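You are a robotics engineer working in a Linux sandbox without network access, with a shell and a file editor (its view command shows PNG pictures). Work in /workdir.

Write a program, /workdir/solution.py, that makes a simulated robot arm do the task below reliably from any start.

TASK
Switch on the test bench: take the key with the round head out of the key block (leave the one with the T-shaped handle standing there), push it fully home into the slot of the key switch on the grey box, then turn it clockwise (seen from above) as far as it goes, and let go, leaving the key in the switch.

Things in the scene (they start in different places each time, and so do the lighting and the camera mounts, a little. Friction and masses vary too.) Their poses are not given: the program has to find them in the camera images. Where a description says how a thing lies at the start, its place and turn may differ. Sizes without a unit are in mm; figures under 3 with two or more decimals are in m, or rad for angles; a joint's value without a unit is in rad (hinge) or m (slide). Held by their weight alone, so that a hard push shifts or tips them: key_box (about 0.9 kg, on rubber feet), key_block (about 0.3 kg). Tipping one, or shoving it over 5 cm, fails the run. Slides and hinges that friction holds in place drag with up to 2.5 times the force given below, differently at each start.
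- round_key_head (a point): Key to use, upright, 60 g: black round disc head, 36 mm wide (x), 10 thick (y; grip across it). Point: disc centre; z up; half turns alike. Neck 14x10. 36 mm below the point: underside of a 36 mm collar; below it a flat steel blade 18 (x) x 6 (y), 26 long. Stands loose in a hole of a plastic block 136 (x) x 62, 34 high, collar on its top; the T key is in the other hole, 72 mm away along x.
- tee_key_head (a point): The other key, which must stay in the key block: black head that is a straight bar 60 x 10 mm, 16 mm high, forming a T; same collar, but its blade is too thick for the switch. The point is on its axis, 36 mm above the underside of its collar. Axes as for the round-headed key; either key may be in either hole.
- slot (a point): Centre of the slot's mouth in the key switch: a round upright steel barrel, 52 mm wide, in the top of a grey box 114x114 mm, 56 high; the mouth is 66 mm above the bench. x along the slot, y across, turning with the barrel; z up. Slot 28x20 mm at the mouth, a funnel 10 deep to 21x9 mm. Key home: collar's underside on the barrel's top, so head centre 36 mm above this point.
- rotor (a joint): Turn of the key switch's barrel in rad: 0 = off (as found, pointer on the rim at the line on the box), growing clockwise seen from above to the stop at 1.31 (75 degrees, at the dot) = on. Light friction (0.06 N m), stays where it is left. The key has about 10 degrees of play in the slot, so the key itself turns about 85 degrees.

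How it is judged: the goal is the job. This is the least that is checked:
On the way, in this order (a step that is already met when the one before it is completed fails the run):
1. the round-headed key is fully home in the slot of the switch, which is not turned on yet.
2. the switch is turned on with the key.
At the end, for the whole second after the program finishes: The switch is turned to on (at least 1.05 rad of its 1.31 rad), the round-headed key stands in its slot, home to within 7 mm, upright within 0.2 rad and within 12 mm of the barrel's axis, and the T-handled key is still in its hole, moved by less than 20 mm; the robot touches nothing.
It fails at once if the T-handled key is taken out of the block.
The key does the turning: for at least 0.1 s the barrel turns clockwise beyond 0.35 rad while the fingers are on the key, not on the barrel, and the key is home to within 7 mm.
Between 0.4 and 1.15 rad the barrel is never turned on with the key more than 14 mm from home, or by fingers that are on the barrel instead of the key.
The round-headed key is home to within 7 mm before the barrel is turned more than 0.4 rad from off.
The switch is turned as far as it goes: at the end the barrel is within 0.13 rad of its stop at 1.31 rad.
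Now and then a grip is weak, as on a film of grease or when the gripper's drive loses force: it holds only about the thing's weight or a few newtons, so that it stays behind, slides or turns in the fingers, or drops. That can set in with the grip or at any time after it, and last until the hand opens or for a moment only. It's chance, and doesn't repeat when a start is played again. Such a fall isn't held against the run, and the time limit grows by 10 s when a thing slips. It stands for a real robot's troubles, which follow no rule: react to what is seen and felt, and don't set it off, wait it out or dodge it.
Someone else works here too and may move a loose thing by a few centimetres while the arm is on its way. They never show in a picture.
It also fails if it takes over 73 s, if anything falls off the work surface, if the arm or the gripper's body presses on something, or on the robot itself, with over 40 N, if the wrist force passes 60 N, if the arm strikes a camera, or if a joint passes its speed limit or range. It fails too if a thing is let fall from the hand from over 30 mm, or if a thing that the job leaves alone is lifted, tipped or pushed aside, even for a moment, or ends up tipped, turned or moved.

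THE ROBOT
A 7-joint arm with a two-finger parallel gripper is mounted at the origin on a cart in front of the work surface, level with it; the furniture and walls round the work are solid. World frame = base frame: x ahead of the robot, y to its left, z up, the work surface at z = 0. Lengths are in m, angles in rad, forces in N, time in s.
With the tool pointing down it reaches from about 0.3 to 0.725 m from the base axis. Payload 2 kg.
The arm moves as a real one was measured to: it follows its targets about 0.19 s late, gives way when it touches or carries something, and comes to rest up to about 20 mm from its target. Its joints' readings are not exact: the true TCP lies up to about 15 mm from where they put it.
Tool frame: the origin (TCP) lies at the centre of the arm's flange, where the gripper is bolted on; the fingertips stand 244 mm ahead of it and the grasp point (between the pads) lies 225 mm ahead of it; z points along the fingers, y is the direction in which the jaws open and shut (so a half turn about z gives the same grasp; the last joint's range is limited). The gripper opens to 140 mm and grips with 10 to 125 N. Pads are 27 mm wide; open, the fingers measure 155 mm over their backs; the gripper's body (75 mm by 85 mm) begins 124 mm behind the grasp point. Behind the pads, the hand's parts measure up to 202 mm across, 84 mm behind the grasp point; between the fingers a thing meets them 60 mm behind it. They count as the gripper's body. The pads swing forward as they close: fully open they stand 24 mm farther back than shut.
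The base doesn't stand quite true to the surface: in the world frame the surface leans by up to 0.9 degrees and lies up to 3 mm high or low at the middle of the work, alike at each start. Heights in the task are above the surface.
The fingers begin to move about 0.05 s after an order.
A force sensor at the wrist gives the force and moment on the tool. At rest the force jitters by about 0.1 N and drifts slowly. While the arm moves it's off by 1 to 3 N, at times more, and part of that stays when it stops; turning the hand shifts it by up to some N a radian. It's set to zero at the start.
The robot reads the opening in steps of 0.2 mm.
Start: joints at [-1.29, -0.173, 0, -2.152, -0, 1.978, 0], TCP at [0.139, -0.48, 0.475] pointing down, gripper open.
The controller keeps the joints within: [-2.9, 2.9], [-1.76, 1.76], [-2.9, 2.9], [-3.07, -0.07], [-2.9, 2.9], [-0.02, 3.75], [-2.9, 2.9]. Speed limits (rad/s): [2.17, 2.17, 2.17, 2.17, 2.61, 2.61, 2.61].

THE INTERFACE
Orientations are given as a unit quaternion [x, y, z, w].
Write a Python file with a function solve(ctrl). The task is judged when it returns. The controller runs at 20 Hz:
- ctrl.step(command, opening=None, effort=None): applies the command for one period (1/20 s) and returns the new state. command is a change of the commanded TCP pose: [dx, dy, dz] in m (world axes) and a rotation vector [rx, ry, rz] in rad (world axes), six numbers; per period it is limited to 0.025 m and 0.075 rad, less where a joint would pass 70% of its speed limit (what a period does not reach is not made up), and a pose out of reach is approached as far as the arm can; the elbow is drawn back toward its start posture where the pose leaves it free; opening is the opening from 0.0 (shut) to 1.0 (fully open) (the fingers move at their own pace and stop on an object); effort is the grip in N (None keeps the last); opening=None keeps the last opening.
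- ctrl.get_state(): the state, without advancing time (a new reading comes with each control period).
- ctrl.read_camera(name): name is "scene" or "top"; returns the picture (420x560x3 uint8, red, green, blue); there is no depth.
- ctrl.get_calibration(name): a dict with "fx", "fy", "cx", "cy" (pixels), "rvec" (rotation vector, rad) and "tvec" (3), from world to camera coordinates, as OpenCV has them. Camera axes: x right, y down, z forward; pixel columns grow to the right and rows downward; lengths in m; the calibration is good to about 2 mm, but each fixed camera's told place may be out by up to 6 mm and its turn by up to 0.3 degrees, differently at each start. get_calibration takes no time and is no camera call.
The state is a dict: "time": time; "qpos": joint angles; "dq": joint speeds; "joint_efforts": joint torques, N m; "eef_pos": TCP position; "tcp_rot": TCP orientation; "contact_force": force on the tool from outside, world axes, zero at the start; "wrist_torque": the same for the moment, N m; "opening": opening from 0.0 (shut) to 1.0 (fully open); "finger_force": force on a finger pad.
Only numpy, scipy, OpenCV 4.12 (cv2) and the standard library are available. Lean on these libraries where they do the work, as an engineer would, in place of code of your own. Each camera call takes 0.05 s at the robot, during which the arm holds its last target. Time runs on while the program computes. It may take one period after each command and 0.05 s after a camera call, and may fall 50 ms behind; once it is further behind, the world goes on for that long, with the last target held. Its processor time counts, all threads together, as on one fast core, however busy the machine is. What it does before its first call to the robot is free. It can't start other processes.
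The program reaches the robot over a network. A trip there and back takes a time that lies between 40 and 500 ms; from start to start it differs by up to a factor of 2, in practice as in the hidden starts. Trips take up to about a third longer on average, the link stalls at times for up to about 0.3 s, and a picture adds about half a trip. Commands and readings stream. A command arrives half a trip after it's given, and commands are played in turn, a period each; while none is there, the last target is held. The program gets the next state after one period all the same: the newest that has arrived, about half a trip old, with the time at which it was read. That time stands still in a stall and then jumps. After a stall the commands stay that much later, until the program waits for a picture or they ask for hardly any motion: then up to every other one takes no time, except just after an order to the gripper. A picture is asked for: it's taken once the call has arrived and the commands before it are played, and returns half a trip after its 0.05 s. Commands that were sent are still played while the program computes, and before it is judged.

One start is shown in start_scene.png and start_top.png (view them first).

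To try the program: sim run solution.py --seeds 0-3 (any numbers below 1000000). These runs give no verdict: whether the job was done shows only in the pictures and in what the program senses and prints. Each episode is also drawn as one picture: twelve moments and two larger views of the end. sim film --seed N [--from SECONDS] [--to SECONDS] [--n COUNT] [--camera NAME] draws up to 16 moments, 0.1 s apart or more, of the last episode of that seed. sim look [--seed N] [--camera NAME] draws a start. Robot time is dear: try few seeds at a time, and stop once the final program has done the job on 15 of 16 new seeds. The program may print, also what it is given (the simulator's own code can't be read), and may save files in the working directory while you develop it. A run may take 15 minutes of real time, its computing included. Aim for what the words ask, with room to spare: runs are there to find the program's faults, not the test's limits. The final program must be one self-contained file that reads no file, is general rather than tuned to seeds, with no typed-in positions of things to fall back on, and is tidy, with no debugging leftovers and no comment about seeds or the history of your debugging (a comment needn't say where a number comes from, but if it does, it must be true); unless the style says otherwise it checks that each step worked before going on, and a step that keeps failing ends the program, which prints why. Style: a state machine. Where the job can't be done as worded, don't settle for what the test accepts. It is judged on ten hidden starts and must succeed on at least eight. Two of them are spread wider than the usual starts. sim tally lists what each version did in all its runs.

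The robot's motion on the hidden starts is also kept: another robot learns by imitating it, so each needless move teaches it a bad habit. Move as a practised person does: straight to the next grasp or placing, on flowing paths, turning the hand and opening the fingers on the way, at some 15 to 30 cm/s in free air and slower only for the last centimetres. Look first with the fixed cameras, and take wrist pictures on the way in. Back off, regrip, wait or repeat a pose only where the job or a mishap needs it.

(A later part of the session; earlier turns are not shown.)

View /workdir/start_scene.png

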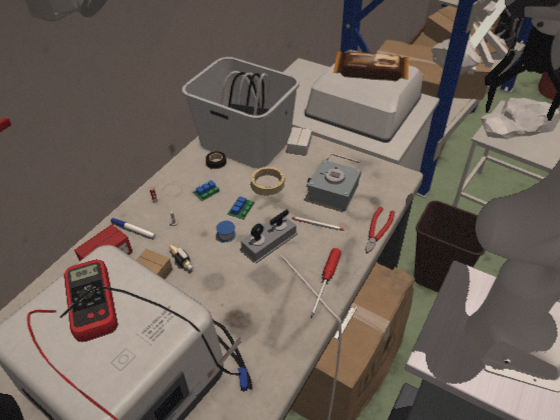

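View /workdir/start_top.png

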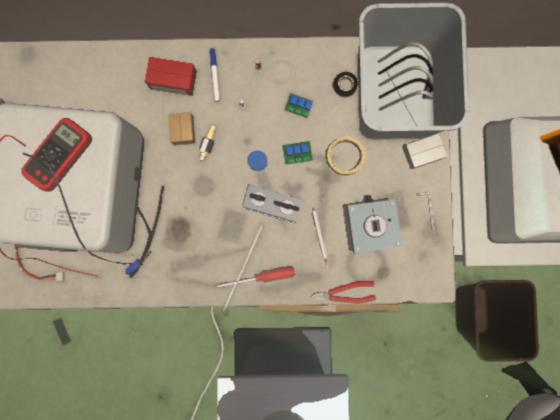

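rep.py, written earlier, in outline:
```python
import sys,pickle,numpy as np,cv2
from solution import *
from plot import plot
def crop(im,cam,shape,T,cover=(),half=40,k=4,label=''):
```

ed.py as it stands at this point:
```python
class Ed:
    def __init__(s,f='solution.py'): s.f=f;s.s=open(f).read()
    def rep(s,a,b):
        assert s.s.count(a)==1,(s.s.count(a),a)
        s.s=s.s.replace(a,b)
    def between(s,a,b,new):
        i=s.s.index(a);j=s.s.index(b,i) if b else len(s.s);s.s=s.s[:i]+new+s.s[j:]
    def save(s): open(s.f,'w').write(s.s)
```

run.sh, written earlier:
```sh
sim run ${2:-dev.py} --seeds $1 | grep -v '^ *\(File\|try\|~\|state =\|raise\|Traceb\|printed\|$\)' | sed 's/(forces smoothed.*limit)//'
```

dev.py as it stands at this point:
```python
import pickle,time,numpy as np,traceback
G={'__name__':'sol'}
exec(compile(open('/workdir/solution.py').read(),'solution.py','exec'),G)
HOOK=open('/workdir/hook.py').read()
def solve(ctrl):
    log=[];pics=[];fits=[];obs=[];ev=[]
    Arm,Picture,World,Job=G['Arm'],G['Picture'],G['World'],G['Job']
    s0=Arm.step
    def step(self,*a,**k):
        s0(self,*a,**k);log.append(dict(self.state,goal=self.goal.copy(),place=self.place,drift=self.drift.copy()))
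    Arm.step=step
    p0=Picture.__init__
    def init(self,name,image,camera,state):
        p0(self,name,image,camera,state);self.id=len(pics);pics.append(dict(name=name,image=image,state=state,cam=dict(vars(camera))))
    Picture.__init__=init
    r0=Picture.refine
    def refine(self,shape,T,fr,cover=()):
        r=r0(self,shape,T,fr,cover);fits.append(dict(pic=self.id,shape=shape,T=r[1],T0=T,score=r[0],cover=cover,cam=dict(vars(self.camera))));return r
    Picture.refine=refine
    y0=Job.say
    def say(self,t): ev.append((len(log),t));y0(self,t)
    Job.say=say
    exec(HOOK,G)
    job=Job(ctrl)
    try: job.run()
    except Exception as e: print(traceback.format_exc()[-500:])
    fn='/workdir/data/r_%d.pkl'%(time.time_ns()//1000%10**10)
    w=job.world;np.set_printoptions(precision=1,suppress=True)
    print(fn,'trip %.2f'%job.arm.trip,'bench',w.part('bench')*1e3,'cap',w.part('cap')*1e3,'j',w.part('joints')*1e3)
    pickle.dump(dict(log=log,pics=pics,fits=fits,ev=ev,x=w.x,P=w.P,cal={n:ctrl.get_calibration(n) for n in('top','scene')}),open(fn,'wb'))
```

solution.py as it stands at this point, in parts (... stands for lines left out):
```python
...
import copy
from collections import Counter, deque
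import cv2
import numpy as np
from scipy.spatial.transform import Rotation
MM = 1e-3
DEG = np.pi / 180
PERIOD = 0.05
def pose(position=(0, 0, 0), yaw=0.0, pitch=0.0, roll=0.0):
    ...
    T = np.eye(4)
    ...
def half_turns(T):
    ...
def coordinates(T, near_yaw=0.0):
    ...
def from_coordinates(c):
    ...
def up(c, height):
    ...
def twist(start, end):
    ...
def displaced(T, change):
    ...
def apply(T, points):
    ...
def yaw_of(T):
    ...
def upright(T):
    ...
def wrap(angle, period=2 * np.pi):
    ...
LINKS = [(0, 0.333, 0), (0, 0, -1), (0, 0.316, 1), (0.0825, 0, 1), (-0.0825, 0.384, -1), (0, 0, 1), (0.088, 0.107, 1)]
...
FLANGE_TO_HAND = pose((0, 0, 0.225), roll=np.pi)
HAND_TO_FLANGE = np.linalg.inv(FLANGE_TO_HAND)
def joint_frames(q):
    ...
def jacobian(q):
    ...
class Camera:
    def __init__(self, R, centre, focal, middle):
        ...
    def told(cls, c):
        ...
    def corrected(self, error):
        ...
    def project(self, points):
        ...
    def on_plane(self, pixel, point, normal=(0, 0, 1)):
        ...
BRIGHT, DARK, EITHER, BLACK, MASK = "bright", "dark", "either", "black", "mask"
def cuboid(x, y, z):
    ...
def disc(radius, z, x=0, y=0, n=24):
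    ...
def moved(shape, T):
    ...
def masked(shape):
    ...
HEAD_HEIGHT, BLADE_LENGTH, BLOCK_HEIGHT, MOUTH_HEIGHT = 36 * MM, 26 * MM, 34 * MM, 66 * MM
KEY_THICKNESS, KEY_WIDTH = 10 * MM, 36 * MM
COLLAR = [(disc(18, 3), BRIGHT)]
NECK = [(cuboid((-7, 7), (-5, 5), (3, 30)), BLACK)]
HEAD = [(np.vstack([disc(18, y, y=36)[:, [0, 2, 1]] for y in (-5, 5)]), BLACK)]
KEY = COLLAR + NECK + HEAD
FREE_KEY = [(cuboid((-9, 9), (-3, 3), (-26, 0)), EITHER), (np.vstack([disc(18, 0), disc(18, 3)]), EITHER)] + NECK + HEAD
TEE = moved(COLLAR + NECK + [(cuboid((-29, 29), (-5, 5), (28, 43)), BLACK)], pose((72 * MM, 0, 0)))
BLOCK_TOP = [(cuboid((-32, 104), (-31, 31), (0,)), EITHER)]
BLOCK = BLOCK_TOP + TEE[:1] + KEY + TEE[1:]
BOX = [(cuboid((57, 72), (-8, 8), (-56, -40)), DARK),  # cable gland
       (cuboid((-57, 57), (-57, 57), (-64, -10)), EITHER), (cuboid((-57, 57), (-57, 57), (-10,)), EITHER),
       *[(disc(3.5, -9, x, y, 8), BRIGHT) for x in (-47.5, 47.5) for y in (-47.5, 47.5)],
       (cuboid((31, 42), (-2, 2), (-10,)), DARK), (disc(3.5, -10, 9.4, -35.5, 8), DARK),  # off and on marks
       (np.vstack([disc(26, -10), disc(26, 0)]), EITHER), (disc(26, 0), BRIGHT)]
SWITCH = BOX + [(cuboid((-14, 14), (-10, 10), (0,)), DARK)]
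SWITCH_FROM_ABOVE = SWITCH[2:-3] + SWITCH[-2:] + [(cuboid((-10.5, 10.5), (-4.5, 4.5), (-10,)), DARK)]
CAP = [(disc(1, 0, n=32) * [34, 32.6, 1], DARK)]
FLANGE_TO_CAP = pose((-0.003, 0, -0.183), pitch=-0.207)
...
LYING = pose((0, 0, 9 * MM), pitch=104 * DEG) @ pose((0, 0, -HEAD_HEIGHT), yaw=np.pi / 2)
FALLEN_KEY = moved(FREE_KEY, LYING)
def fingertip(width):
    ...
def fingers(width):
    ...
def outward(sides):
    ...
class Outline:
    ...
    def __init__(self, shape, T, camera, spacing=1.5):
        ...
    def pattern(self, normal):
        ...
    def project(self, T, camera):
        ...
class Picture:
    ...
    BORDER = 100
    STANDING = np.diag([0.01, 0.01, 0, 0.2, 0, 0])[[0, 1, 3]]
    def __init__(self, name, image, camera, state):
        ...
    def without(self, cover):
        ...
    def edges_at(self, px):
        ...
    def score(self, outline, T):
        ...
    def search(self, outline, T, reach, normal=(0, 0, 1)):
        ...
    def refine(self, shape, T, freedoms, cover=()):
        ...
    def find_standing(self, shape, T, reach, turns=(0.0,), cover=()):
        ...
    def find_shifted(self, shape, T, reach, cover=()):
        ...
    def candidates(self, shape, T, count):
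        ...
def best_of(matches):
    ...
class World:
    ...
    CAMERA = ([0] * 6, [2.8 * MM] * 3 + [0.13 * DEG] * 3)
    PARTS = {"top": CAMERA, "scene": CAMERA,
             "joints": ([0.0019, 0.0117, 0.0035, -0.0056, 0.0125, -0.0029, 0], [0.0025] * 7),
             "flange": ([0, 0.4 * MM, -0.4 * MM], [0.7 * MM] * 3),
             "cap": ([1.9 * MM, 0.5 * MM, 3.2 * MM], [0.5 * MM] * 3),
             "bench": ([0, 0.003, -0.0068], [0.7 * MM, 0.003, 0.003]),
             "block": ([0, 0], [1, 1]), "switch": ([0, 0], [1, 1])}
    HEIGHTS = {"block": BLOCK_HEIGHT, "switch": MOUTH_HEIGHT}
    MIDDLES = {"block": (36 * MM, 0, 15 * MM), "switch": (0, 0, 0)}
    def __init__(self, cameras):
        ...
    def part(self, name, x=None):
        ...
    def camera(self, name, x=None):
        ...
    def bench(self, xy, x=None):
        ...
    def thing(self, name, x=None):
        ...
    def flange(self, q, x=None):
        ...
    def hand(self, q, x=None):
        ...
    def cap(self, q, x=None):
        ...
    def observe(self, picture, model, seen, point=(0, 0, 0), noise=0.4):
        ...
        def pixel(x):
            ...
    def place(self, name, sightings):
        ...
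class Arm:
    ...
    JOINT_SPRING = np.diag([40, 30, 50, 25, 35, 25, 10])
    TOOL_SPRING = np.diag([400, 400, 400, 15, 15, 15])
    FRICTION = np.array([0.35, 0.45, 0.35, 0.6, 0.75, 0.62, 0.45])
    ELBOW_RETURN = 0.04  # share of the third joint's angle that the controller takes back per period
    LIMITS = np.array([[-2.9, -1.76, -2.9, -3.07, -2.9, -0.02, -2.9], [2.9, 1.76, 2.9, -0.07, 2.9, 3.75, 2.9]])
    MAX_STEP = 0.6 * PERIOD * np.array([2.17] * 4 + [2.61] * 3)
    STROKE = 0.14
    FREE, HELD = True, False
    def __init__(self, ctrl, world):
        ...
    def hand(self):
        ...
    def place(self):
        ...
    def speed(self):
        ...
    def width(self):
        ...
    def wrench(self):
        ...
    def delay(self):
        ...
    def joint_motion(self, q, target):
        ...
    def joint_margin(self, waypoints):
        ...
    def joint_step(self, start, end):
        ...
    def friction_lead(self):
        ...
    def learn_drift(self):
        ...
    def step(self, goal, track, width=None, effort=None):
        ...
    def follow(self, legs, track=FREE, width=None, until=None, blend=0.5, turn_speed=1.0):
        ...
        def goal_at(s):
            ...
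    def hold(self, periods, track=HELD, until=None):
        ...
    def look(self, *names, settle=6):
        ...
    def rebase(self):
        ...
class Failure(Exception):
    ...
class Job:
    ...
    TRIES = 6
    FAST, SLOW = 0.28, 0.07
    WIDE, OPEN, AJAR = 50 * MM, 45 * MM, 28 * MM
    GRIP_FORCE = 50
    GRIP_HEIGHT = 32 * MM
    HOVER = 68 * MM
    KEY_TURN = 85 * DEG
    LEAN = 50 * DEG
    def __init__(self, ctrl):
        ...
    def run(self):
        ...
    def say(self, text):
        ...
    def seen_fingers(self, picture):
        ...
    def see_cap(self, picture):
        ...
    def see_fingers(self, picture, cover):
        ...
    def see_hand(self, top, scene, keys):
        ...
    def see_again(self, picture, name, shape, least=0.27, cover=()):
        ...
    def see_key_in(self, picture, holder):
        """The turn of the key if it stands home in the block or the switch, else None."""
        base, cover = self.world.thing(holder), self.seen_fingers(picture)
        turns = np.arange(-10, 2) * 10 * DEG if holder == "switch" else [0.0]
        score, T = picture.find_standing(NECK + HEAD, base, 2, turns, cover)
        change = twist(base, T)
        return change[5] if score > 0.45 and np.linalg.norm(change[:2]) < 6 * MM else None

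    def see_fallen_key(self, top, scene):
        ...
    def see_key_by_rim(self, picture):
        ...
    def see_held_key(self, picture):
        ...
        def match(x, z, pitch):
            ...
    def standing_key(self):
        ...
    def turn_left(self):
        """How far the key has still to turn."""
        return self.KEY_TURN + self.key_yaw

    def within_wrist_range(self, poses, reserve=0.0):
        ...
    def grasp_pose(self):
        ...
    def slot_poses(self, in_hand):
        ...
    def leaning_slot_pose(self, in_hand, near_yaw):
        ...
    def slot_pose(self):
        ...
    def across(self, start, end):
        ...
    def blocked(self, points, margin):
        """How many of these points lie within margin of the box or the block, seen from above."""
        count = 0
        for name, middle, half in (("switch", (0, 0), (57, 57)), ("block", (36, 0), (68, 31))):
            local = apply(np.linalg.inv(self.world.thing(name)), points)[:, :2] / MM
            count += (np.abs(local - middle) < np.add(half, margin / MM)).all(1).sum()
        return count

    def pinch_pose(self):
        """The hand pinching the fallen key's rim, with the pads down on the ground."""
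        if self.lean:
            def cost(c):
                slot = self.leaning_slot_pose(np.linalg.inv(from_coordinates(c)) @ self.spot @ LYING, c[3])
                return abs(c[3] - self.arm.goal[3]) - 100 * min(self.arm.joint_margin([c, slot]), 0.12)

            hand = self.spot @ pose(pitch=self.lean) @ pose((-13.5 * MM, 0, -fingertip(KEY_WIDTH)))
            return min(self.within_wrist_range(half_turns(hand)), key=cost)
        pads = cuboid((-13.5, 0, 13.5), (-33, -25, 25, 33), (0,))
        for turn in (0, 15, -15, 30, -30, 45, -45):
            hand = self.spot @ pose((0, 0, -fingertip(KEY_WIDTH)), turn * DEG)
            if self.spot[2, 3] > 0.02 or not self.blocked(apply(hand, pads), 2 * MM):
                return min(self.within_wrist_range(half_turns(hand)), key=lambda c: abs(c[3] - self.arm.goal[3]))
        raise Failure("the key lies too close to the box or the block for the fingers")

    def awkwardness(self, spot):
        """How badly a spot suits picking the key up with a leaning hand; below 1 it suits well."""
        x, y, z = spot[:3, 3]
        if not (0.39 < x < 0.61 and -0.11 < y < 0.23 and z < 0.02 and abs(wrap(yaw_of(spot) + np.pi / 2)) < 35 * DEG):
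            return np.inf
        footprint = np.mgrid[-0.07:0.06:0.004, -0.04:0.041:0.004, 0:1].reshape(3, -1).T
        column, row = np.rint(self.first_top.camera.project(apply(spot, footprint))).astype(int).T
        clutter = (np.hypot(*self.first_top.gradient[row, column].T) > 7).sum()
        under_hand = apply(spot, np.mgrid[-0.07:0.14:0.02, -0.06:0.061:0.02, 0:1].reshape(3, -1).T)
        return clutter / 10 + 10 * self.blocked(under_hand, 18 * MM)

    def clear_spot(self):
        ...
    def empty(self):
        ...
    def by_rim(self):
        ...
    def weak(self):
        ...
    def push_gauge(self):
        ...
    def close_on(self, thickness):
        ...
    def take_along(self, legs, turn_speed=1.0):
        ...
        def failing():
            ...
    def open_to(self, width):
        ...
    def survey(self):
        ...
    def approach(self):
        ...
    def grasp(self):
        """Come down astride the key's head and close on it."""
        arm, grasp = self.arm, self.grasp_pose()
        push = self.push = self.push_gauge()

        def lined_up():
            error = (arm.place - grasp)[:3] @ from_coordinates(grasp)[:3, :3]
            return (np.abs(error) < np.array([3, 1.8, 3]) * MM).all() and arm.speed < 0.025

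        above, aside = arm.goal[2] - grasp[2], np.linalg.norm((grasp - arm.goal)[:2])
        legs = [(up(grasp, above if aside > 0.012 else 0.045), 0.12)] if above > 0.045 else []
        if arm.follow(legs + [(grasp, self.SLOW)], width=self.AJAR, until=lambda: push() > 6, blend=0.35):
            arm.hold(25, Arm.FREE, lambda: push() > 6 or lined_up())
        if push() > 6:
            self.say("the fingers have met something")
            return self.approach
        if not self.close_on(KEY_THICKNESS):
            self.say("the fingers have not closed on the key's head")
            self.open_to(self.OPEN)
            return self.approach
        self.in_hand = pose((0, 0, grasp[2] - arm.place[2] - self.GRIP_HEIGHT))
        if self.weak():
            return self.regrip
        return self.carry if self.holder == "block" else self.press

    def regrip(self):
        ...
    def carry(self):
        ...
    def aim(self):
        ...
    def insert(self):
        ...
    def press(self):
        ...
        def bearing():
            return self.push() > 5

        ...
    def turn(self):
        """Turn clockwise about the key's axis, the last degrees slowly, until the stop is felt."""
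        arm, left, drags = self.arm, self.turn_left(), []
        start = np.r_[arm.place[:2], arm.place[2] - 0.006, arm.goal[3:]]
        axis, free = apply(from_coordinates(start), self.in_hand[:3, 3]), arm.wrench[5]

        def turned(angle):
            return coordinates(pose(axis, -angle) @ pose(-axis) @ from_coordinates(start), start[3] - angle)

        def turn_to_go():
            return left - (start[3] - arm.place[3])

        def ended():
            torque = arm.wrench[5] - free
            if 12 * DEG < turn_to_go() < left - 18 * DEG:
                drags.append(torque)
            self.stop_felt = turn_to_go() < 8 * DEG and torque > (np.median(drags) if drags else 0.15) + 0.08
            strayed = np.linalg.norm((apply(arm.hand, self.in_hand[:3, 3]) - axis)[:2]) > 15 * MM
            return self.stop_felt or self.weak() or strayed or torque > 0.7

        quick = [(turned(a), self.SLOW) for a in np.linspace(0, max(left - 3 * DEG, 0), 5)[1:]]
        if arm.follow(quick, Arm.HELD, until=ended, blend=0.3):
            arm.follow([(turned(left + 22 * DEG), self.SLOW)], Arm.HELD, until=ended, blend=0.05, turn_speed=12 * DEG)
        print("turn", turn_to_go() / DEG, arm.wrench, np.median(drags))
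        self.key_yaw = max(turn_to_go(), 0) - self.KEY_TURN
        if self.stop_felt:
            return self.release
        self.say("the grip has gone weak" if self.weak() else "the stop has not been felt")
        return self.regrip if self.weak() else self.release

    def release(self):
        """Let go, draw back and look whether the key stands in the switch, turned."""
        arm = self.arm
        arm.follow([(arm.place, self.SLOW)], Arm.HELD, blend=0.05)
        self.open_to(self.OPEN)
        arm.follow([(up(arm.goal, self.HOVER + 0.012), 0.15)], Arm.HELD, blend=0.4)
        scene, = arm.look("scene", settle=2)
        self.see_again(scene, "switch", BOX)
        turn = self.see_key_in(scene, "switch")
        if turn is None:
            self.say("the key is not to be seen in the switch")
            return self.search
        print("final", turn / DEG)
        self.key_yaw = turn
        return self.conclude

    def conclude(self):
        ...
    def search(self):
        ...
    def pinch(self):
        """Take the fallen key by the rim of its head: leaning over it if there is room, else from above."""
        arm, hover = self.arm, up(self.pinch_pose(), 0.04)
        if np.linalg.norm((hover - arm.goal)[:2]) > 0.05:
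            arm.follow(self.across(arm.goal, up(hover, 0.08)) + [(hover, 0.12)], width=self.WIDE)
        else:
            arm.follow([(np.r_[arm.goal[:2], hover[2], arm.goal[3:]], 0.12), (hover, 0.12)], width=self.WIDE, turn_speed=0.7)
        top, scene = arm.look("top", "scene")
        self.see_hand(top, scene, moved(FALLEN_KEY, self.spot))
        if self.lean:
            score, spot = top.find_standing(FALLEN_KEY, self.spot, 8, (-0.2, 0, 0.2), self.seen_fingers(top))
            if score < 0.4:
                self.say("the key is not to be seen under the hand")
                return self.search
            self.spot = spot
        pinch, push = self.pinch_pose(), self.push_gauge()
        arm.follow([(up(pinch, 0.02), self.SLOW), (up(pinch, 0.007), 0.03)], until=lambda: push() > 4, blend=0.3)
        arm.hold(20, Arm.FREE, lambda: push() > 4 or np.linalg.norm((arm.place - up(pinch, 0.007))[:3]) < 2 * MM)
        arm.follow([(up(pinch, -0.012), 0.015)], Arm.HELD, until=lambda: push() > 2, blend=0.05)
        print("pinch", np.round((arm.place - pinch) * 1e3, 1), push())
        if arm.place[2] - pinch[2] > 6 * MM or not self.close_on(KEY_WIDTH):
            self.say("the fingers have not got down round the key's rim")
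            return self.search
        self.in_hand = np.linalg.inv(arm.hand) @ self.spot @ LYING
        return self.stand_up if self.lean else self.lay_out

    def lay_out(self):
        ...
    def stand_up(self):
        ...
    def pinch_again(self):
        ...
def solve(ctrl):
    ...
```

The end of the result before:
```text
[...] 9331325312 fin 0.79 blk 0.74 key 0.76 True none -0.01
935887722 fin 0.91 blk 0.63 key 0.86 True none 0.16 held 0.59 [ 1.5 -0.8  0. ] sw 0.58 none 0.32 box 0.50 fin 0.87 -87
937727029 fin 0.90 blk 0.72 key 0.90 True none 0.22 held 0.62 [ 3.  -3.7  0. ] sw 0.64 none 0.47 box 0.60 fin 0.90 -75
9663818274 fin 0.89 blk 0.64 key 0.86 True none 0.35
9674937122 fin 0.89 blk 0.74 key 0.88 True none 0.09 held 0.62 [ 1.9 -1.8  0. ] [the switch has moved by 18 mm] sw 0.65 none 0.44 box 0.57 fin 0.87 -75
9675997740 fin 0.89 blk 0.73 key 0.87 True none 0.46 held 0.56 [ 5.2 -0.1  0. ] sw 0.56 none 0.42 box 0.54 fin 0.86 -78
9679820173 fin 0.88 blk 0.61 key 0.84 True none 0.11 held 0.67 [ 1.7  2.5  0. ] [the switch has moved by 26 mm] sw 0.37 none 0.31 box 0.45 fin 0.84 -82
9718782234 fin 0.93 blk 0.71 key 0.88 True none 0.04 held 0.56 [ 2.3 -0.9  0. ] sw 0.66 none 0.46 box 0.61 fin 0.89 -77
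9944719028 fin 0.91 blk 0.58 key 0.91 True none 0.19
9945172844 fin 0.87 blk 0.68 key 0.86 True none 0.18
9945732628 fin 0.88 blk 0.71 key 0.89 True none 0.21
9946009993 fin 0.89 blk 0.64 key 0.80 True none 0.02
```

```bash
cd /workdir; sed -i 's/score > 0.45 and np.linalg.norm(change/score > 0.65 and np.linalg.norm(change/' solution.py
cat > hook_view.py <<'E'
_run=Job.run
def run(self):
    _run(self);a=self.arm
    a.follow([(up(a.goal,.03),.2)]+self.across(up(a.goal,.03),self.out_of_view));a.look('top')
Job.run=run
E
cat hook_drop.py hook_view.py > hook.py; sed -i 's/    except Exception as e: print/    except BaseException as e: print/' dev.py; sh run.sh 16-19
```

```text
seed 16: stopped at 73.00 s: out of time (73.0 s, 1.84 s of it while the program computed)
  peaks : {'wrist_N': 7.29, 'joint_speed': 0.59}; upsets: ['key_box was moved 20 mm at 2.6 s']
      0.0 s  survey
      0.6 s  approach
      5.2 s  the switch has moved by 19 mm
      5.2 s  grasp
      7.7 s  carry
    drop at 0.19273029479298465
      7.9 s  the grip has gone weak
      8.4 s  regrip
      9.0 s  grasp
     10.1 s  carry
     12.1 s  the key has slipped out
     12.1 s  search
     16.0 s  pinch
    pinch [ 0.3  0.1  7.8 -3.  -1.2  1.6] 2.147517661983043
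     23.2 s  the fingers have not got down round the key's rim
     23.2 s  search
     27.6 s  pinch
    pinch [ 0.6 -0.   7.7 -3.1 -1.   1.4] 2.37417957365799
     34.7 s  the fingers have not got down round the key's rim
     34.7 s  search
     39.2 s  pinch
    pinch [ 0.6 -0.3  7.8 -3.8 -2.6  1.2] 2.111655404712059
     46.1 s  the fingers have not got down round the key's rim
     46.1 s  search
     50.8 s  pinch
    pinch [ 0.4  0.   7.3 -3.5 -1.2  1.6] 2.3995549723943674
     57.8 s  the fingers have not got down round the key's rim
     57.8 s  search
     62.2 s  pinch
    pinch [ 0.6 -0.1  7.1 -3.3 -1.2  1.9] 2.532906478437196
     69.4 s  the fingers have not got down round the key's rim
     69.4 s  search
    f.step(self.goal, track)
        s0(self,*a,**k);log.append(dict(self.state,goal=self.goal.copy(),place=self.place,drift=self.drift.copy()))
        self.state = self.ctrl.step(command, opening, effort)
    Over: ended
    /workdir/data/r_1282385617.pkl trip 0.19 bench [-0.2  3.  -6.2] cap [1.8 0.4 3.3] j [ 1.8 10.8  3.3 -5.3 11.6 -2.3  0. ]
seed 17: ran (55.43 s, 1.18 s of it while the program computed)
  peaks : {'wrist_N': 24.57, 'joint_speed': 0.5}
      0.0 s  survey
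      0.5 s  approach
      5.1 s  grasp
      7.5 s  carry
    drop at 0.3603788711577536
      9.9 s  the key has slipped out
      9.9 s  search
     13.5 s  pinch
    pinch [ 0.1  0.1 -0.7  0.5  0.1  0.8] 6.8334778230740385
     21.0 s  lay_out
     24.4 s  pinch
    pinch [  2.7   0.8  -0.3 -11.    5.1   0.4] 2.2302785964011504
     31.2 s  stand_up
     35.3 s  aim
    [ -22.4    3.7  -34.  1574.8   -2.   929.3] [-2.4000e+01 -1.1000e+00 -3.1800e+01  1.5748e+03 -2.0000e+00  9.2930e+02]
     36.3 s  insert
     37.5 s  press
    insert [-1.5 -0.5  2.  -0.5 -5.5 -4. ] [-0.97674764  0.60513517  4.22401177  0.85823329  0.27867811 -0.37298484]
     38.7 s  approach
     43.3 s  grasp
     45.4 s  press
    insert [ 0.9 -0.6 -0.1  4.1 -0.1 -2.4] [-1.58741095  0.13473596  5.26084111  0.17999364  0.41957194 -0.01535786]
     46.0 s  turn
    turn -5.726151614567967 [-0.52772659  1.22954354  1.98061913  0.3800733   0.36660148  0.189262  ] 0.09214272416582725
     49.2 s  release
     51.3 s  the switch has moved by 1 mm
    final -77.64202524465992
     51.3 s  conclude
     51.3 s  done: the switch is on
    /workdir/data/r_1226861877.pkl trip 0.15 bench [-0.   2.9 -6.3] cap [1.8 0.4 3.3] j [ 2.4 10.7  4.2 -5.9 12.6 -2.5  0. ]
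seed 18: ran (66.47 s, 1.48 s of it while the program computed)
  peaks : {'wrist_N': 7.11, 'joint_speed': 0.6}; upsets: ['key_box was moved 35 mm at 2.5 s']
      0.0 s  survey
      0.5 s  approach
      5.0 s  the switch has moved by 34 mm
      5.0 s  grasp
      7.1 s  carry
    drop at 0.5399549421962198
      9.3 s  the key has slipped out
      9.3 s  search
     12.5 s  pinch
    pinch [ 0.4 -0.1  6.9 -3.9 -1.4  1.3] 3.2587921401468494
     19.1 s  the fingers have not got down round the key's rim
     19.1 s  search
     23.0 s  pinch
    pinch [ 0.3  0.   7.1 -3.9 -0.9  1. ] 2.9277789154497897
     29.4 s  the fingers have not got down round the key's rim
     29.4 s  search
     33.5 s  pinch
    pinch [ 0.2 -0.   7.  -3.9 -1.1  1. ] 2.891916811413415
     39.9 s  the fingers have not got down round the key's rim
     39.9 s  search
     43.9 s  pinch
    pinch [ 0.4  0.   7.  -4.2 -1.1  1.1] 2.981756659355595
     50.3 s  the fingers have not got down round the key's rim
     50.3 s  search
     54.3 s  pinch
    pinch [ 0.3 -0.1  7.1 -3.9 -1.6  0.9] 2.6131576683633564
     60.8 s  the fingers have not got down round the key's rim
     60.8 s  search
     64.9 s  pinch
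    ine 25, in solve
        arm, hover = self.arm, up(self.pinch_pose(), 0.04)
    sol.Failure: the key lies too close to the box or the block for the fingers
    /workdir/data/r_1270952806.pkl trip 0.16 bench [-0.   3.  -6.7] cap [1.7 0.5 3.3] j [ 2.3 11.8  4.3 -5.9 12.4 -2.4  0. ]
seed 19: ran (14.87 s, 0.75 s of it while the program computed)
  peaks : {'wrist_N': 2.87, 'joint_speed': 0.54}
      0.0 s  survey
      0.5 s  approach
      5.4 s  grasp
      7.4 s  carry
    drop at 0.4875906910808607
      9.6 s  the key has slipped out
      9.6 s  search
     13.2 s  pinch
    ine 25, in solve
        arm, hover = self.arm, up(self.pinch_pose(), 0.04)
    sol.Failure: the key lies too close to the box or the block for the fingers
    /workdir/data/r_1087996051.pkl trip 0.13 bench [ 0.   3.1 -7.3] cap [1.9 0.4 3.3] j [ 2.5 11.7  4.1 -6.1 11.6 -3.   0. ]
seed 16 drawn, picture: /workdir/pics/film_33_16.png
seed 17 drawn, picture: /workdir/pics/film_33_17.png
seed 18 drawn, picture: /workdir/pics/film_33_18.png
seed 19 drawn, picture: /workdir/pics/film_33_19.png
4 run
```

```bash
cd /workdir; cat > t17.py <<'E'
from rep import *
ims=[]
for fn in sys.argv[1:]:
    d=pickle.load(open(fn,'rb'));k=[i for i,p in enumerate(d['pics']) if p['name']=='top' and p['state']['eef_pos'][1]<-.45 and i>0]
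    F=[f for f in d['fits'] if f['pic']==k[0] and len(f['shape'])==4 and f['shape'][0][0].shape[0]==8];f=max(F,key=lambda f:f['score'])
    for i in(k[0],k[0]+1,k[-1]):
        p=d['pics'][i];T=f['T']
        if i==k[-1] and 'done' in d['ev'][-1][1]:
            T=[f for f in d['fits'] if len(f['shape'])==2][-1]['T'];ims.append(crop(p['image'],Camera(**p['cam']),[(disc(50,0),DARK)],T,half=30,k=8));continue
        ims.append(crop(p['image'],Camera(**p['cam']),FALLEN_KEY,T,half=40,k=6))
sheet(ims,3)
E
python3 t17.py data/r_1282385617.pkl data/r_1226861877.pkl data/r_1270952806.pkl data/r_1087996051.pkl
```

View /workdir/pics/a.png

```text
Traceback (most recent call last):
  File "/workdir/t17.py", line 4, in <module>
    d=pickle.load(open(fn,'rb'));k=[i for i,p in enumerate(d['pics']) if p['name']=='top' and p['state']['eef_pos'][1]<-.45 and i>0]
                  ~~~~^^^^^^^^^
FileNotFoundError: [Errno 2] No such file or directory: 'data/r_1282385617.pkl'
```

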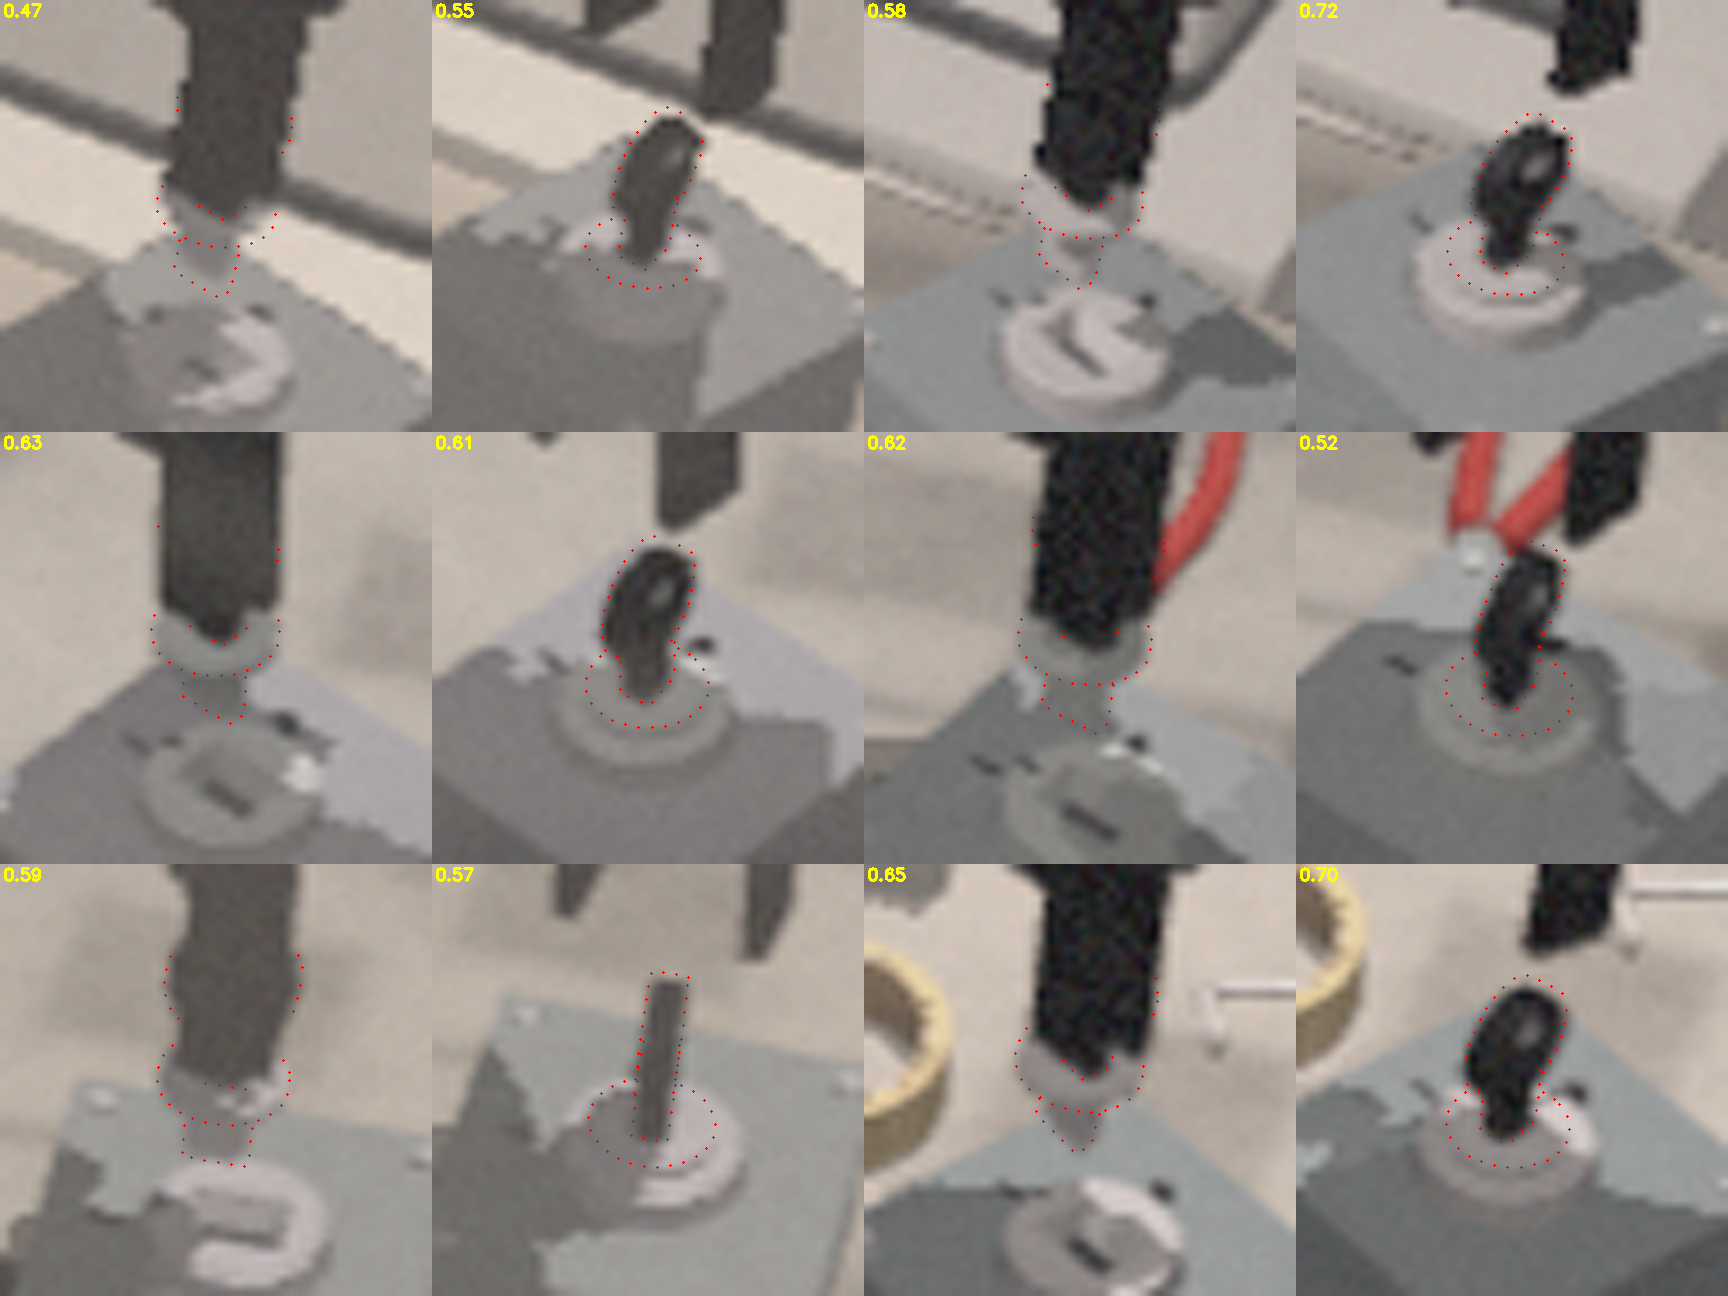

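```bash
cd /workdir; python3 t17.py data/r_1226861877.pkl data/r_1270952806.pkl data/r_1087996051.pkl
```

View /workdir/pics/a.png

View /workdir/pics/film_33_16.png

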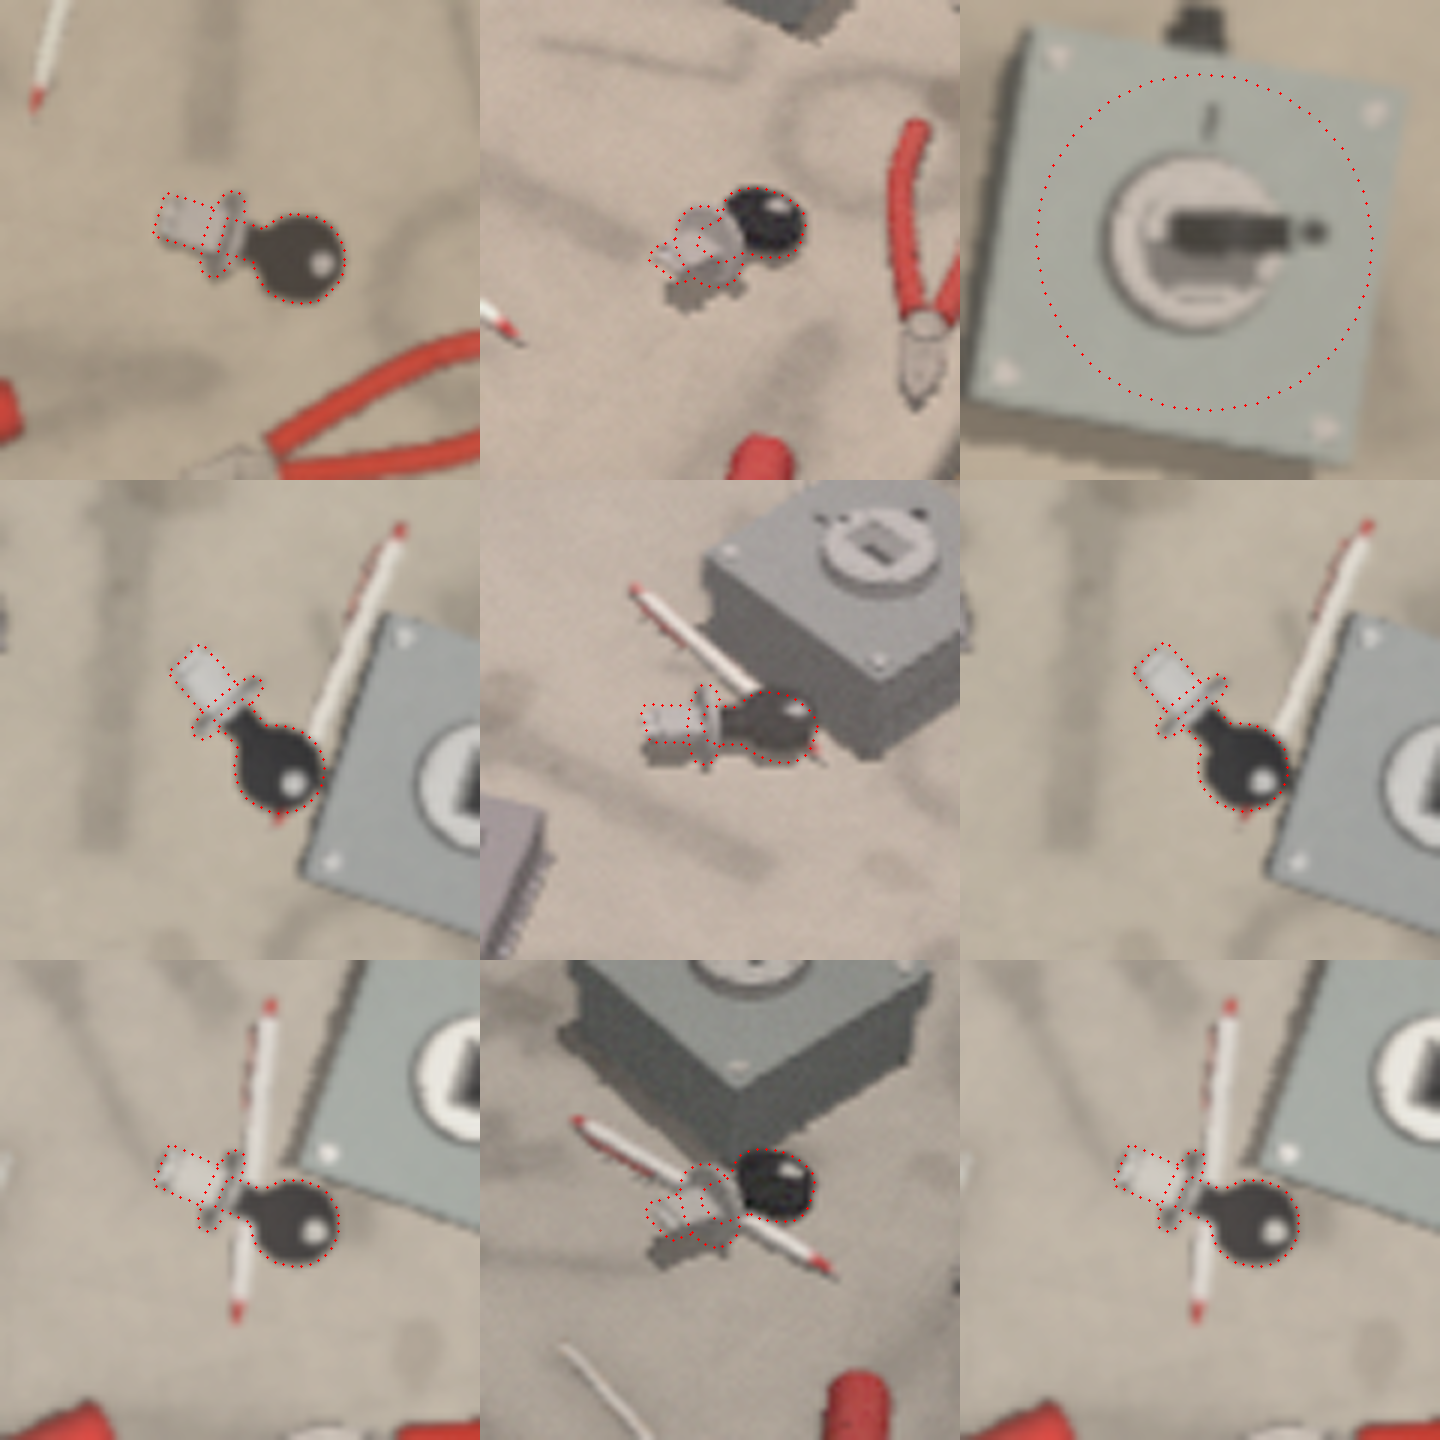

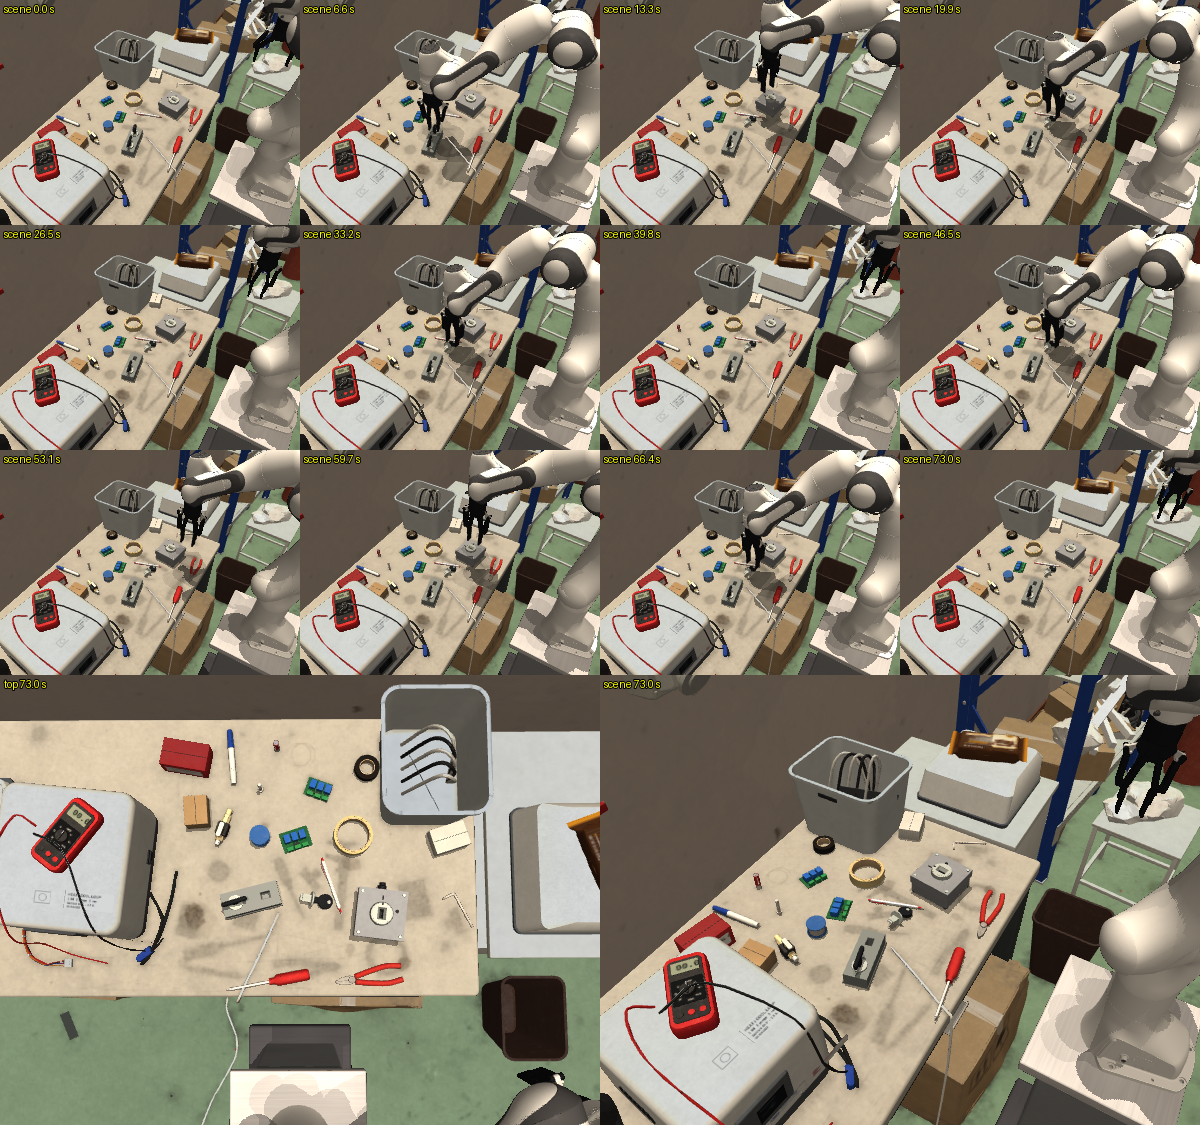

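```bash
cd /workdir; python3 - <<'E'
from ed import Ed
e=Ed()
e.between("        pads = cuboid((-13.5, 0","    def awkwardness(",'''        # From above, the round head can be taken askew, and the collar is as wide as the head.
        pads = np.mgrid[-14:15:4, 24:34:3, 0:1].reshape(3, -1).T * MM
        pads, options = np.vstack([pads, -pads]), []
        for along, turn in [(0, turn) for turn in (0, 15, -15, 30, -30)] + [(-33 * MM, 0)]:
            hand = self.spot @ pose((along, 0, -fingertip(KEY_WIDTH)), turn * DEG)
            if self.spot[2, 3] > 0.02 or not self.blocked(apply(hand, pads), 2 * MM):
                options.append((self.clutter(apply(hand, pads)) + abs(turn) / 5 + 10 * (along != 0), hand))
        if not options:
            raise Failure("the key lies too close to the box or the block for the fingers")
        hand = min(options, key=lambda option: option[0])[1]
        return min(self.within_wrist_range(half_turns(hand)), key=lambda c: abs(c[3] - self.arm.goal[3]))

''')
e.between("        column, row = np.rint(self.first_top","        under_hand","")
e.rep("return clutter / 10 + 10 *","return self.clutter(apply(spot, footprint)) / 10 + 10 *")
e.rep('''    def pinch_pose(''','''    def clutter(self, points):
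        """How many of these points lie on an edge in the first picture of the bench."""
        pixels = self.first_top.camera.project(points)[None].astype(np.float32)
        return (np.hypot(*cv2.remap(self.first_top.gradient, pixels, None, cv2.INTER_NEAREST)[0].T) > 7).sum()

    def pinch_pose(''')
e.rep("if arm.place[2] - pinch[2] > 6 * MM or not","if arm.place[2] - pinch[2] > 10 * MM or not")
e.rep('''        print("pinch",''','''        arm.follow([(arm.place, self.SLOW)], Arm.HELD, blend=0.05)
        print("pinch",''')
e.rep("np.linspace(0, max(left - 3 * DEG, 0), 5)","np.linspace(0, left, 5)")
e.rep("turn_speed=12 * DEG","turn_speed=8 * DEG")
e.rep("return self.KEY_TURN + self.key_yaw","return max(self.KEY_TURN + self.key_yaw, 0.0)")
e.rep("        self.in_hand = pose((0, 0, grasp[2] - arm.place[2] - self.GRIP_HEIGHT))\n","""        self.in_hand = pose(apply(np.linalg.inv(arm.hand), self.standing_key()[:3, 3]) * [1, 0, 1])
""")
e.rep("            return self.push() > 5\n","            return self.push() > 5 or self.empty()\n")
e.save()
E
rm data/o_*; mkdir -p data/rec; mv data/r_1*.pkl data/r_605999242.pkl data/rec/; python3 cal.py .0005 | tail -10;  python3 cal.py .002 | grep logev
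python3 - <<'E'
from rep import *
import glob
g=np.arange(-48,48,.3)*MM;ims=[]
for n in(896570923,898202579,893684450,893835318,935887722,937727029):
    d=pickle.load(open('data/r_%d.pkl'%n,'rb'));F=[f for f in d['fits'] if f['pic']==7 and len(f['shape'])==len(BOX)];f=max(F,key=lambda f:f['score'])
    f0=max([f for f in d['fits'] if f['pic']==5 and len(f['shape'])==len(SWITCH)],key=lambda f:f['score']);print(np.round(twist(f0['T'],f['T'])[[0,1,5]]*[1e3,1e3,57.3],1))
    P=np.dstack(np.broadcast_arrays(g[None],-g[:,None],0));cam=Camera(**f['cam'])
    im=cv2.remap(d['pics'][7]['image'],cam.project(apply(f['T'],P)).astype(np.float32),None,cv2.INTER_CUBIC);im=cv2.normalize(im,None,0,255,cv2.NORM_MINMAX)
    for a in(1.31,1.18): cv2.line(im,*[(int(160+r*np.cos(a)/.3),int(160+r*np.sin(a)/.3)) for r in(12,18)],(255,0,0))
    ims.append(im)
sheet(ims,3)
E
```

View /workdir/pics/a.png

```text
swi [0.1 0.6] swi [-0.6 -0.3] blo [0.2 0.1] blo [-0.2  0.1] cap [-0.4 -0.7] fin [ 0.8 -0. ] 
   K [  0.   0. -33.] j [ 0.  -0.1  0.   0.1  0.   0.1  0. ]
n 350 chi 93.06739520541781 prior 72.98301621616278 -2logev 1315.0106882214334
top [ 0.1 -0.1  0.1  0.4 -0.2  0.1] +- [0.9 0.9 1.  0.8 0.8 0.8]
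scene [-0.3  0.2 -0.2  0.3  0.   0. ] +- [0.9 0.9 0.9 0.8 0.8 0.8]
joints [-0.9 11.5  7.7 -6.7 10.9 -3.5  0.3] +- [ 3.4  2.   3.3  3.8  3.1  5.5 10. ]
flange [ 0.4 -0.2  0.4] +- [1.2 1.1 1.5]
cap [0.7 0.8 3.1] +- [1.2 0.9 1. ]
bench [-0.   0.  -7.8] +- [1.3 3.  0.9]
focal [ 0.4 -1. ] +- [1.6 1.5]
n 350 chi 81.45491196507427 prior 72.96938256850501 -2logev 1333.0451691917951
[-1.   0.1 -3.3]
[-0.2  0.3 -3.9]
[-0.5 -0.2 -2.3]
[-0.4  0.  -1.7]
[ 0.5  0.  -3.2]
[ 0.6 -0.1 -0.7]
```

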